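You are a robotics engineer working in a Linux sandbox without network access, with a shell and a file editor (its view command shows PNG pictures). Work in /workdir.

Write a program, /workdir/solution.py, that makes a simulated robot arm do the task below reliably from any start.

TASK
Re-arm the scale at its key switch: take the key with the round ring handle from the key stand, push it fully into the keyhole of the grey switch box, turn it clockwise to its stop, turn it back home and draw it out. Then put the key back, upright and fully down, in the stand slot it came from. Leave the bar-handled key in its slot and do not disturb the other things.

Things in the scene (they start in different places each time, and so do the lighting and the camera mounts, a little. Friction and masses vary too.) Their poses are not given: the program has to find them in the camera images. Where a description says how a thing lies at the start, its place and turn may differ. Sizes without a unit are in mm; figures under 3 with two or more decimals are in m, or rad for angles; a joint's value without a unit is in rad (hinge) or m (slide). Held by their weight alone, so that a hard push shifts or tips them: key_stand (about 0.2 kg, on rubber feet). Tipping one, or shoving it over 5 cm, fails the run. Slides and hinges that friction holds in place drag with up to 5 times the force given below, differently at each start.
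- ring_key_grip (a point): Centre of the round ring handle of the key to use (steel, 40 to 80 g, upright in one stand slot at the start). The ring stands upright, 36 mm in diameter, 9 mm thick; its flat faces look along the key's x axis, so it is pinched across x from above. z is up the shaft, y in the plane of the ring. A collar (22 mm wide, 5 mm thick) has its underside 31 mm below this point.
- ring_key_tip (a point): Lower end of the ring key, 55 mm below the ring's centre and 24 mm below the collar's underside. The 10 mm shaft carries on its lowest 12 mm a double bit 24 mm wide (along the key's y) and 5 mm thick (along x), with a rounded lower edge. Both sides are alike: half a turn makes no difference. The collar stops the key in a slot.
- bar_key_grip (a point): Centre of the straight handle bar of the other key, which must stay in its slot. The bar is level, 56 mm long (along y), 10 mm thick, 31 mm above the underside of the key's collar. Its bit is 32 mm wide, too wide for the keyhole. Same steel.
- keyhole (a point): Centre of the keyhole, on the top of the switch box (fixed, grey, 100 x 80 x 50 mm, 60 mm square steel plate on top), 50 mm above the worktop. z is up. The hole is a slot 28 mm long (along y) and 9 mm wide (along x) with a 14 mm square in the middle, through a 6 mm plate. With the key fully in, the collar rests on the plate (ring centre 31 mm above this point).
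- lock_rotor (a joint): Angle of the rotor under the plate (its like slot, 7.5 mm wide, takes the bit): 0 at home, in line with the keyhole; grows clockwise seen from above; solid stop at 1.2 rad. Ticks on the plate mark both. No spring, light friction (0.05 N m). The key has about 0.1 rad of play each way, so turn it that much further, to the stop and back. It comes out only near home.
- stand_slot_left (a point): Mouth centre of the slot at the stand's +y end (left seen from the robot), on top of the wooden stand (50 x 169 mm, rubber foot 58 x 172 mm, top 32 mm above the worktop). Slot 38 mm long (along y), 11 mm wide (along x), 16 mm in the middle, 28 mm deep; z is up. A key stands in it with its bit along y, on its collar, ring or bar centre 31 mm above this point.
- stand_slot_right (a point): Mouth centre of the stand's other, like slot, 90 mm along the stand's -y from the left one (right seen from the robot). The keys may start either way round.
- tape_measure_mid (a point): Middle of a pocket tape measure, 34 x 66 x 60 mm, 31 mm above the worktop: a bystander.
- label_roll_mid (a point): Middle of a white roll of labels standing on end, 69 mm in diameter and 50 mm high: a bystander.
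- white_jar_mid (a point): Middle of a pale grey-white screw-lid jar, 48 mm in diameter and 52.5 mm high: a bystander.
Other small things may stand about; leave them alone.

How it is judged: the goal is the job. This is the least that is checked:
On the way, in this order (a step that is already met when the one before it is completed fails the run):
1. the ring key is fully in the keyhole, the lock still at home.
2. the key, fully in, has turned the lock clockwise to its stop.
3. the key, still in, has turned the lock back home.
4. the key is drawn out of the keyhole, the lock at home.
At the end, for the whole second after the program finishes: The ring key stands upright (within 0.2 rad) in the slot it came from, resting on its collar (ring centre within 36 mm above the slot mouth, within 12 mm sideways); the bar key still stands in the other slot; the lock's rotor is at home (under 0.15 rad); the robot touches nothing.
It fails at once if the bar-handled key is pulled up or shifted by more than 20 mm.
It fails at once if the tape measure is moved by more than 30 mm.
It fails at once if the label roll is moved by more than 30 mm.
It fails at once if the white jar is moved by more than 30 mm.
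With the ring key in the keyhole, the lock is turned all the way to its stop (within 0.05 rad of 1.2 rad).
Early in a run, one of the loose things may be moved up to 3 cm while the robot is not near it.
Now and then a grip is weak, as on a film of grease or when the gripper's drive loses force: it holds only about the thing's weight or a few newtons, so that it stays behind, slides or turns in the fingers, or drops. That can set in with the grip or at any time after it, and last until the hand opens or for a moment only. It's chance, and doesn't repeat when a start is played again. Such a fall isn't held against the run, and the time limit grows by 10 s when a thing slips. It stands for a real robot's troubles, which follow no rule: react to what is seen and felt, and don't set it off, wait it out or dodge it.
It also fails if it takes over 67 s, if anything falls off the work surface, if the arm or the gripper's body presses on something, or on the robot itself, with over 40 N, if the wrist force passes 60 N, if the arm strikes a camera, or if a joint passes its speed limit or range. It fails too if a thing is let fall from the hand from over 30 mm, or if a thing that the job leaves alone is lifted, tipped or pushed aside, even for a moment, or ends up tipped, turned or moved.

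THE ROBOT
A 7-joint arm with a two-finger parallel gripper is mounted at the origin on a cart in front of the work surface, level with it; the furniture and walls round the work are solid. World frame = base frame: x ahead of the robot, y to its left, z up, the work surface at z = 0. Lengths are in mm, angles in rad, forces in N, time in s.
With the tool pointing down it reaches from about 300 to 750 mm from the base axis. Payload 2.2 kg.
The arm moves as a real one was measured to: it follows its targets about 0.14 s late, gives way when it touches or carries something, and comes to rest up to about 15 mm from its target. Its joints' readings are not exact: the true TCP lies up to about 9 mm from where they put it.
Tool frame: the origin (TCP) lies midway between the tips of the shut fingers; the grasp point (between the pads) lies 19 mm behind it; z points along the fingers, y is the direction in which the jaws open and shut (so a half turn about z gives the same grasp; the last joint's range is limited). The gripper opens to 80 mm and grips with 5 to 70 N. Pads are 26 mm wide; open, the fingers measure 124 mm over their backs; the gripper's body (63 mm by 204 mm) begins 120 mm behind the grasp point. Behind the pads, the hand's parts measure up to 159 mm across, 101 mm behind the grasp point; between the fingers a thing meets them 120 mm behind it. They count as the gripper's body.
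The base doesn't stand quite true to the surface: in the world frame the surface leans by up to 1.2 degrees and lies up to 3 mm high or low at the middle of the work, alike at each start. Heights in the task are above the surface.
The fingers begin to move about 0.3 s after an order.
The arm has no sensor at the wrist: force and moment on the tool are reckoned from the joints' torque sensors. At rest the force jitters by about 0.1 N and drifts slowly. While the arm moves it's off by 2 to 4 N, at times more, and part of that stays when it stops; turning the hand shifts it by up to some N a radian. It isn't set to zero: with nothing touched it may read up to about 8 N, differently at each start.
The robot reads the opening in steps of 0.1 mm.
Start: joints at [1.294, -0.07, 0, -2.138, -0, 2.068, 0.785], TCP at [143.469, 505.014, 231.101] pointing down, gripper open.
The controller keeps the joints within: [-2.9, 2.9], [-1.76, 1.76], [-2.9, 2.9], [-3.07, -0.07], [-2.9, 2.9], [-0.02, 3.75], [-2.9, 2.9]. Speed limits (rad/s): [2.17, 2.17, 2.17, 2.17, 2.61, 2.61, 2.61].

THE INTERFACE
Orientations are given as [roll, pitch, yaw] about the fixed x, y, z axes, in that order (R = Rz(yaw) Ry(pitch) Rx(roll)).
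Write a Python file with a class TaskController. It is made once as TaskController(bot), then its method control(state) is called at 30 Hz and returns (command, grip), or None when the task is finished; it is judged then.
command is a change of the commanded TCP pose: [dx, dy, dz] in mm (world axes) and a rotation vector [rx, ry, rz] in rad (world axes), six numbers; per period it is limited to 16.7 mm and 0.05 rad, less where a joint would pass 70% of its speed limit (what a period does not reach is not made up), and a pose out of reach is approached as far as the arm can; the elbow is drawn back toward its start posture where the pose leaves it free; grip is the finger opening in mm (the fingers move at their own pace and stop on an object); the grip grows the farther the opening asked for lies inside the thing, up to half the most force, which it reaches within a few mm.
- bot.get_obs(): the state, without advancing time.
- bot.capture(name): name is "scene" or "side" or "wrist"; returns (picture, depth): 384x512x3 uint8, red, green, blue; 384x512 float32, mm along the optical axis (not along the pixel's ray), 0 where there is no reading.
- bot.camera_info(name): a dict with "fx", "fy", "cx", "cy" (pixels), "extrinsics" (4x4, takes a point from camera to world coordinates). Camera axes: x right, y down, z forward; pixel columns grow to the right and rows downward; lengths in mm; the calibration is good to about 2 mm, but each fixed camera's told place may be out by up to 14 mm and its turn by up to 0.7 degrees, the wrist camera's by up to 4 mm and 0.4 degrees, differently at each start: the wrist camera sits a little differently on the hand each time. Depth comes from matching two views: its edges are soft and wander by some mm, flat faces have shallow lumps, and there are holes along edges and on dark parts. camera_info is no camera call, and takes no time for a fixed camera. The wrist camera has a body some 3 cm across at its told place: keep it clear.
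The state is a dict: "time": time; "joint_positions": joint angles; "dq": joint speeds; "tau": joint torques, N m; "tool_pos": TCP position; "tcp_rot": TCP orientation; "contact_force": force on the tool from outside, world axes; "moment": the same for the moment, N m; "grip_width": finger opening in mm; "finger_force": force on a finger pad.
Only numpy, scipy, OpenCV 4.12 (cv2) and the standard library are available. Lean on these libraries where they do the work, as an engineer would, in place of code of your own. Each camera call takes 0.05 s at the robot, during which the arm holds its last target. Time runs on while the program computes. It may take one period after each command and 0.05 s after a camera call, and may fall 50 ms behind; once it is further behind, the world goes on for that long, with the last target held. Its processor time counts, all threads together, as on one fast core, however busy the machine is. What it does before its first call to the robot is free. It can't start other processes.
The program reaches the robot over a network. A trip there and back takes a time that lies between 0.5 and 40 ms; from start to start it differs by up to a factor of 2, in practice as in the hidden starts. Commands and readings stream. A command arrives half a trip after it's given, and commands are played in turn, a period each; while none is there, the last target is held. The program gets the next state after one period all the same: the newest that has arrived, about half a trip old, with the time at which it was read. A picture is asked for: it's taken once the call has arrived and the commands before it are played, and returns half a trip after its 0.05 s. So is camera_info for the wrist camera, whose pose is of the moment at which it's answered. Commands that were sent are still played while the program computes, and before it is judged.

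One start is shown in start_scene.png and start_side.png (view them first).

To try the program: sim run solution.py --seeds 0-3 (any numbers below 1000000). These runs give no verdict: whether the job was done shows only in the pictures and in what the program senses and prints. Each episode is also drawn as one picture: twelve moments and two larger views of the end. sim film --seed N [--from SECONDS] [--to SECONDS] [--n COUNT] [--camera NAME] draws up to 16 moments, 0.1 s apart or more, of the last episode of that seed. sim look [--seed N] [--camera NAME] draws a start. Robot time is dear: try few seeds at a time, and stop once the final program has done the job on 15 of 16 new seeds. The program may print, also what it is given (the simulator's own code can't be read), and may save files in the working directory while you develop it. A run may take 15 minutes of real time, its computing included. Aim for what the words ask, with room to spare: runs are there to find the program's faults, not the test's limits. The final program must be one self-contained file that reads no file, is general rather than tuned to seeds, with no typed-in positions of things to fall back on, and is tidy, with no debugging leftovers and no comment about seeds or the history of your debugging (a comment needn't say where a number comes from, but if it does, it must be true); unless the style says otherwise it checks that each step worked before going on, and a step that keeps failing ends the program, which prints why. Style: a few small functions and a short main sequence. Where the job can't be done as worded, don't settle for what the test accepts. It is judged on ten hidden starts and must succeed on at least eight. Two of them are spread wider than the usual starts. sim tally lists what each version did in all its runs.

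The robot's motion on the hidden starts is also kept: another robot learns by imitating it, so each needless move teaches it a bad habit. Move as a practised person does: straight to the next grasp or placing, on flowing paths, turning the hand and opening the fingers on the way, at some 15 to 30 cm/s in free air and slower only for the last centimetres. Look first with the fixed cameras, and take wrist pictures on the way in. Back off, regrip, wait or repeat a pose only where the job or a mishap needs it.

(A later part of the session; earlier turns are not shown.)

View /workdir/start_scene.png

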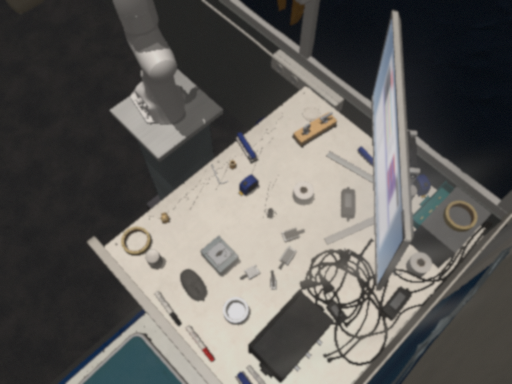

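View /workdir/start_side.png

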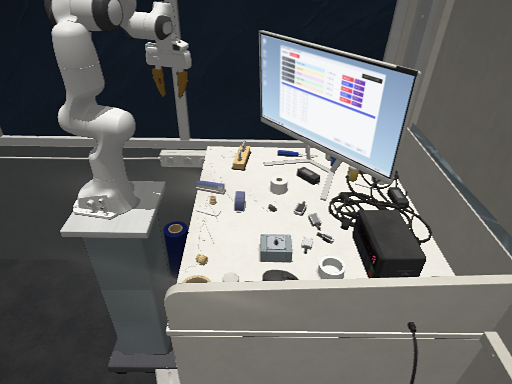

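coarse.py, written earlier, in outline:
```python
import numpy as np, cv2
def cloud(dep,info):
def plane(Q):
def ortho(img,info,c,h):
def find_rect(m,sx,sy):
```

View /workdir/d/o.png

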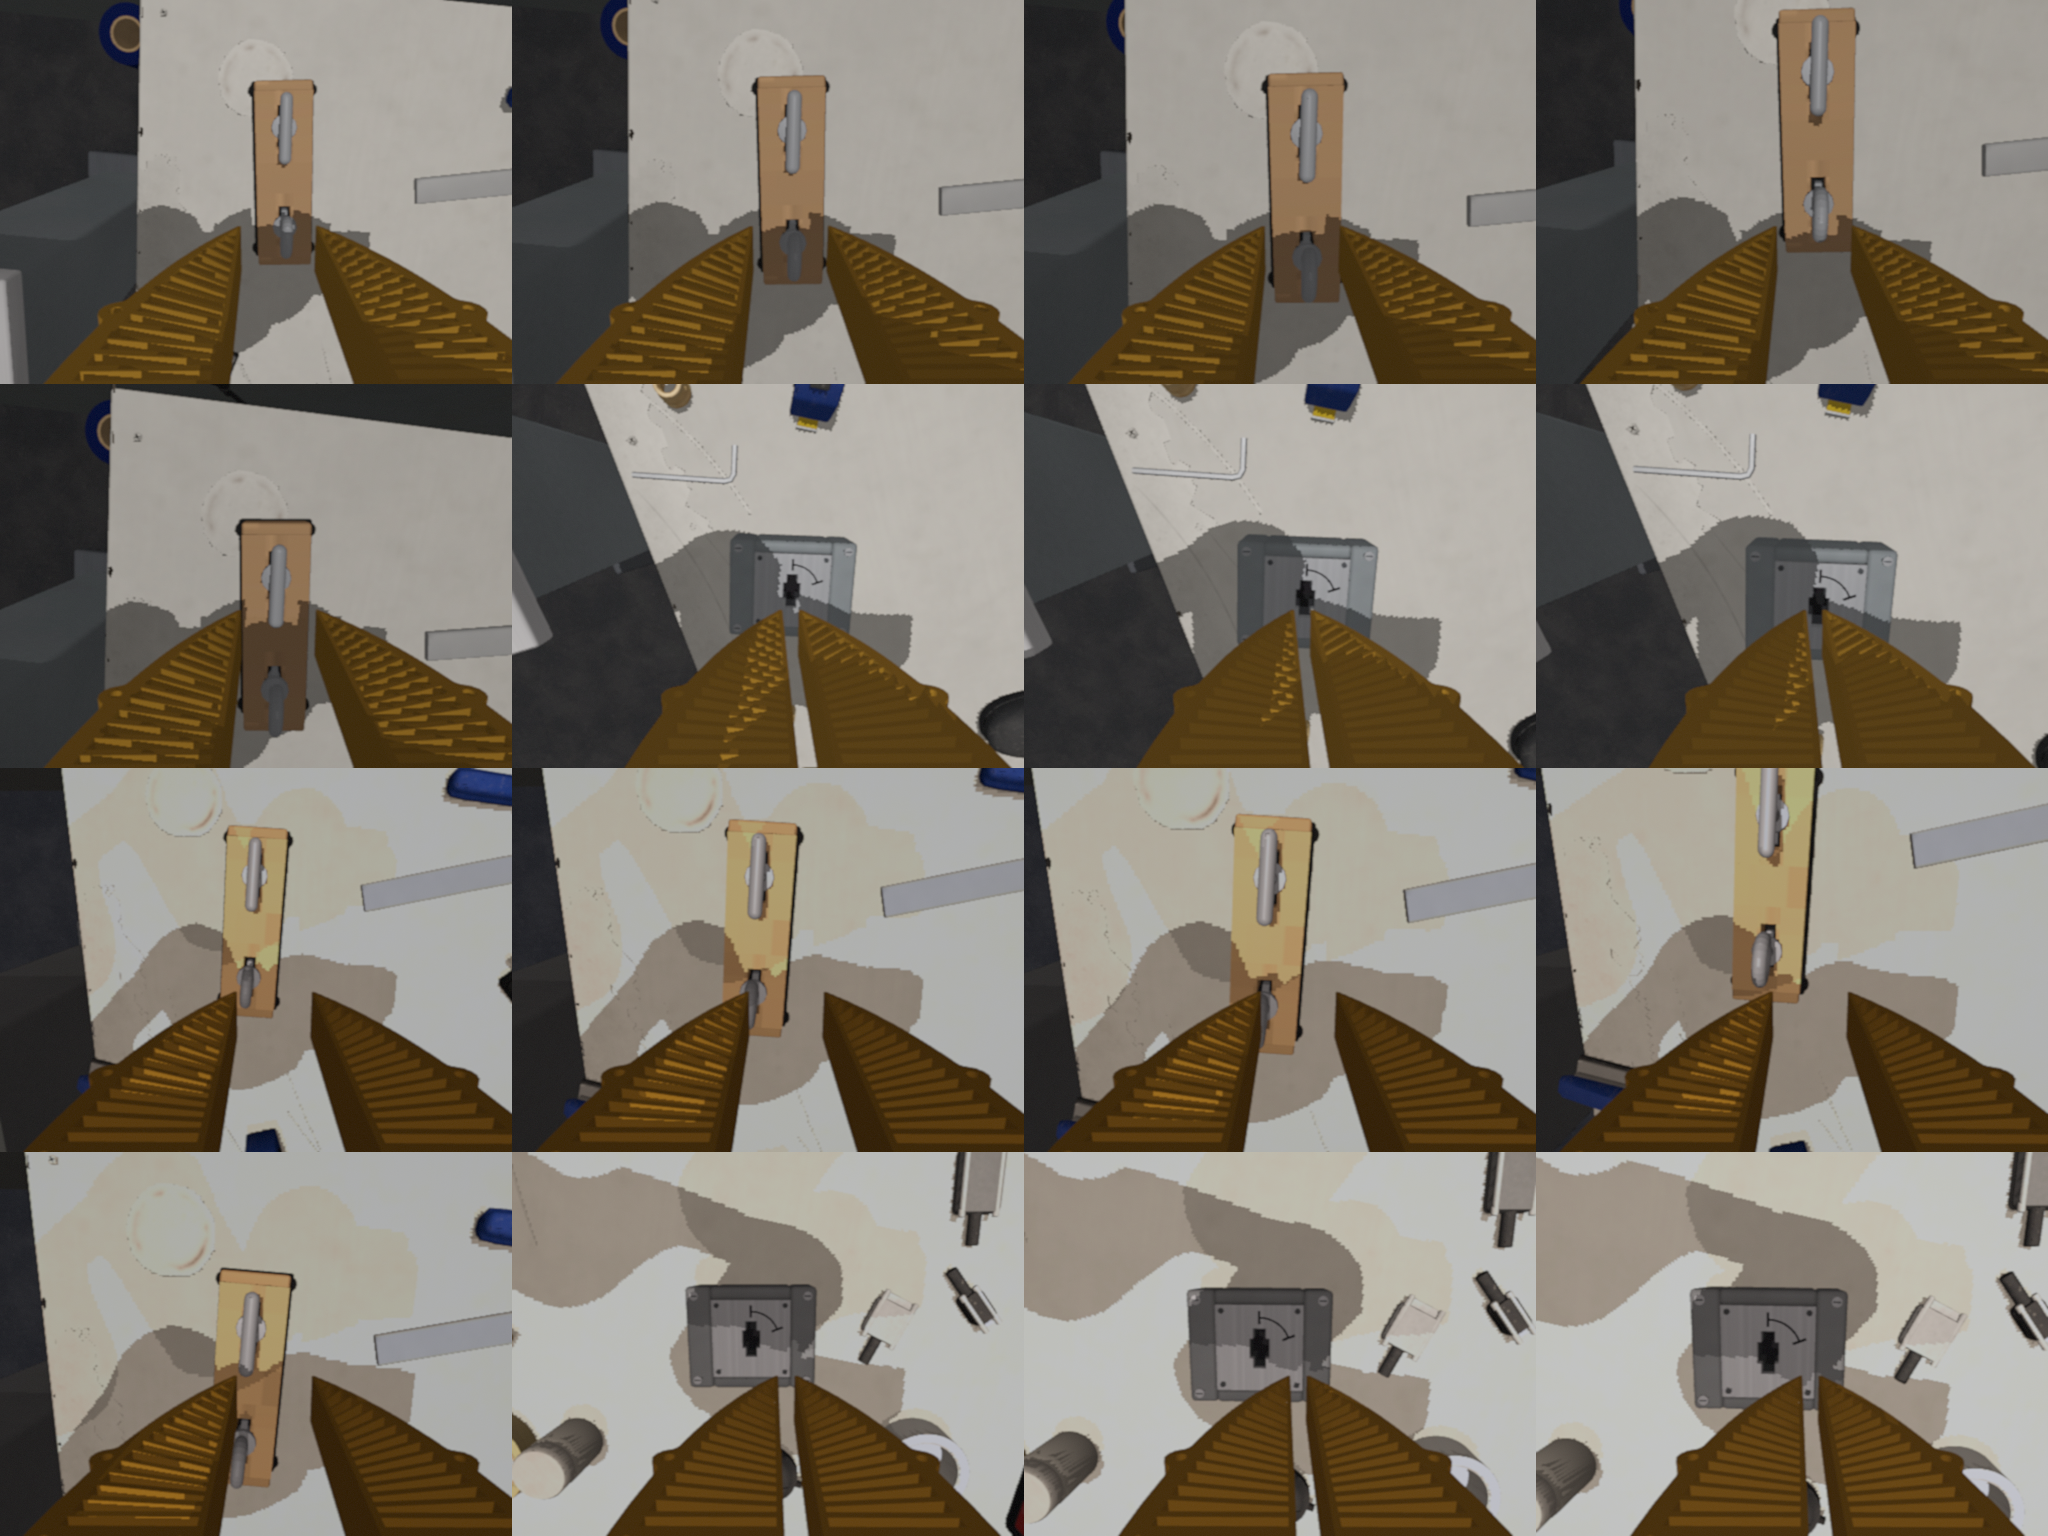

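```bash
cd /workdir; cat > b.py <<'E'
import pickle,numpy as np,cv2,sys
from coarse import *
from scipy.spatial.transform import Rotation as R
np.set_printoptions(precision=4,suppress=True,linewidth=200)
rows=[]
for i in (0,1):
    log,pics=pickle.load(open(f'd/ex{i}.pkl','rb'))
    r=[];r2=[]
    for k,(im,dep,info,s0,s1) in enumerate(pics):
        P=cloud(dep,info);c=plane(P[(dep>0)&(abs(P[...,2])<20)][::7]);print(i,k,c,c@[*s0['tool_pos'][:2],1])
        if k not in(0,3,7,5):continue
        h=P[...,2]-P[...,:2]@c[:2]-c[2]
        col=cv2.applyColorMap(np.clip((h+10)*2,0,255).astype('u1'),cv2.COLORMAP_TURBO);col[dep==0]=0
        sl=np.s_[30:280,150:400] if k<5 else np.s_[145:270,210:335]
        r.append(cv2.resize(im[sl][...,::-1],(500,500),interpolation=0));r2.append(cv2.resize(col[sl],(500,500),interpolation=0))
    rows+=[np.hstack(r),np.hstack(r2)]
cv2.imwrite('d/o.png',np.vstack(rows))
E
python3 b.py
```

View /workdir/d/o.png

```text
0 0 [ 0.0194 -0.0136 -6.1269] -1.7832663578321988
0 1 [ 0.019  -0.0134 -5.9455] -1.6066566111622338
0 2 [ 0.0187 -0.013  -5.9094] -1.5842715189153624
0 3 [ 0.0187 -0.0138 -5.9112] -1.1752645461786955
0 4 [ 0.0198 -0.0135 -6.0103] -1.9639490902370254
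0 5 [ 0.0129 -0.019  -5.7758] 2.5371133862713293
0 6 [ 0.0129 -0.0187 -5.6015] 2.6939308962502357
0 7 [ 0.0124 -0.019  -5.4165] 2.7182287514820267
0 8 [ 0.0124 -0.019  -5.4218] 2.753304393902778
0 9 [ 0.0123 -0.0194 -5.4277] 2.784205025129033
0 10 [ 0.0125 -0.0188 -5.4278] 2.6220011748352015
0 11 [ 0.0123 -0.0191 -5.4655] 2.6614450729610777
0 12 [ 0.0124 -0.0191 -5.4515] 2.746038238084923
0 13 [ 0.0121 -0.0193 -5.3464] 2.7803665815931664
0 14 [ 0.0169 -0.013  -6.3326] 2.6691069578232254
0 15 [ 0.0121 -0.0191 -5.3902] 2.720194201957911
1 0 [  0.0274  -0.0139 -11.3295] -1.5068038312025198
1 1 [  0.0273  -0.0136 -11.2116] -1.2670257377891367
1 2 [  0.0274  -0.0136 -11.0952] -1.1449817160302658
1 3 [  0.0272  -0.0148 -11.0454] -0.705981642190757
1 4 [  0.0281  -0.0137 -11.2249] -1.6090724171520634
1 5 [  0.0249  -0.0196 -13.6914] 6.599346184700124
1 6 [  0.0244  -0.0213 -13.764 ] 6.723119561778484
1 7 [  0.0245  -0.0213 -13.7049] 6.858877408677204
1 8 [  0.0244  -0.0213 -13.65  ] 6.953748100520134
1 9 [  0.0244  -0.0213 -13.6792] 6.933357965315302
1 10 [  0.0246  -0.0214 -13.7112] 6.859481913982782
1 11 [  0.0245  -0.0215 -13.7633] 6.879322338835774
1 12 [  0.0244  -0.0215 -13.6885] 6.951459085011239
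1 13 [  0.0245  -0.0215 -13.7517] 6.917419954626562
1 14 [  0.0206  -0.0237 -11.9169] 7.003274647360897
1 15 [  0.0245  -0.0217 -13.8466] 6.884024072332727
```

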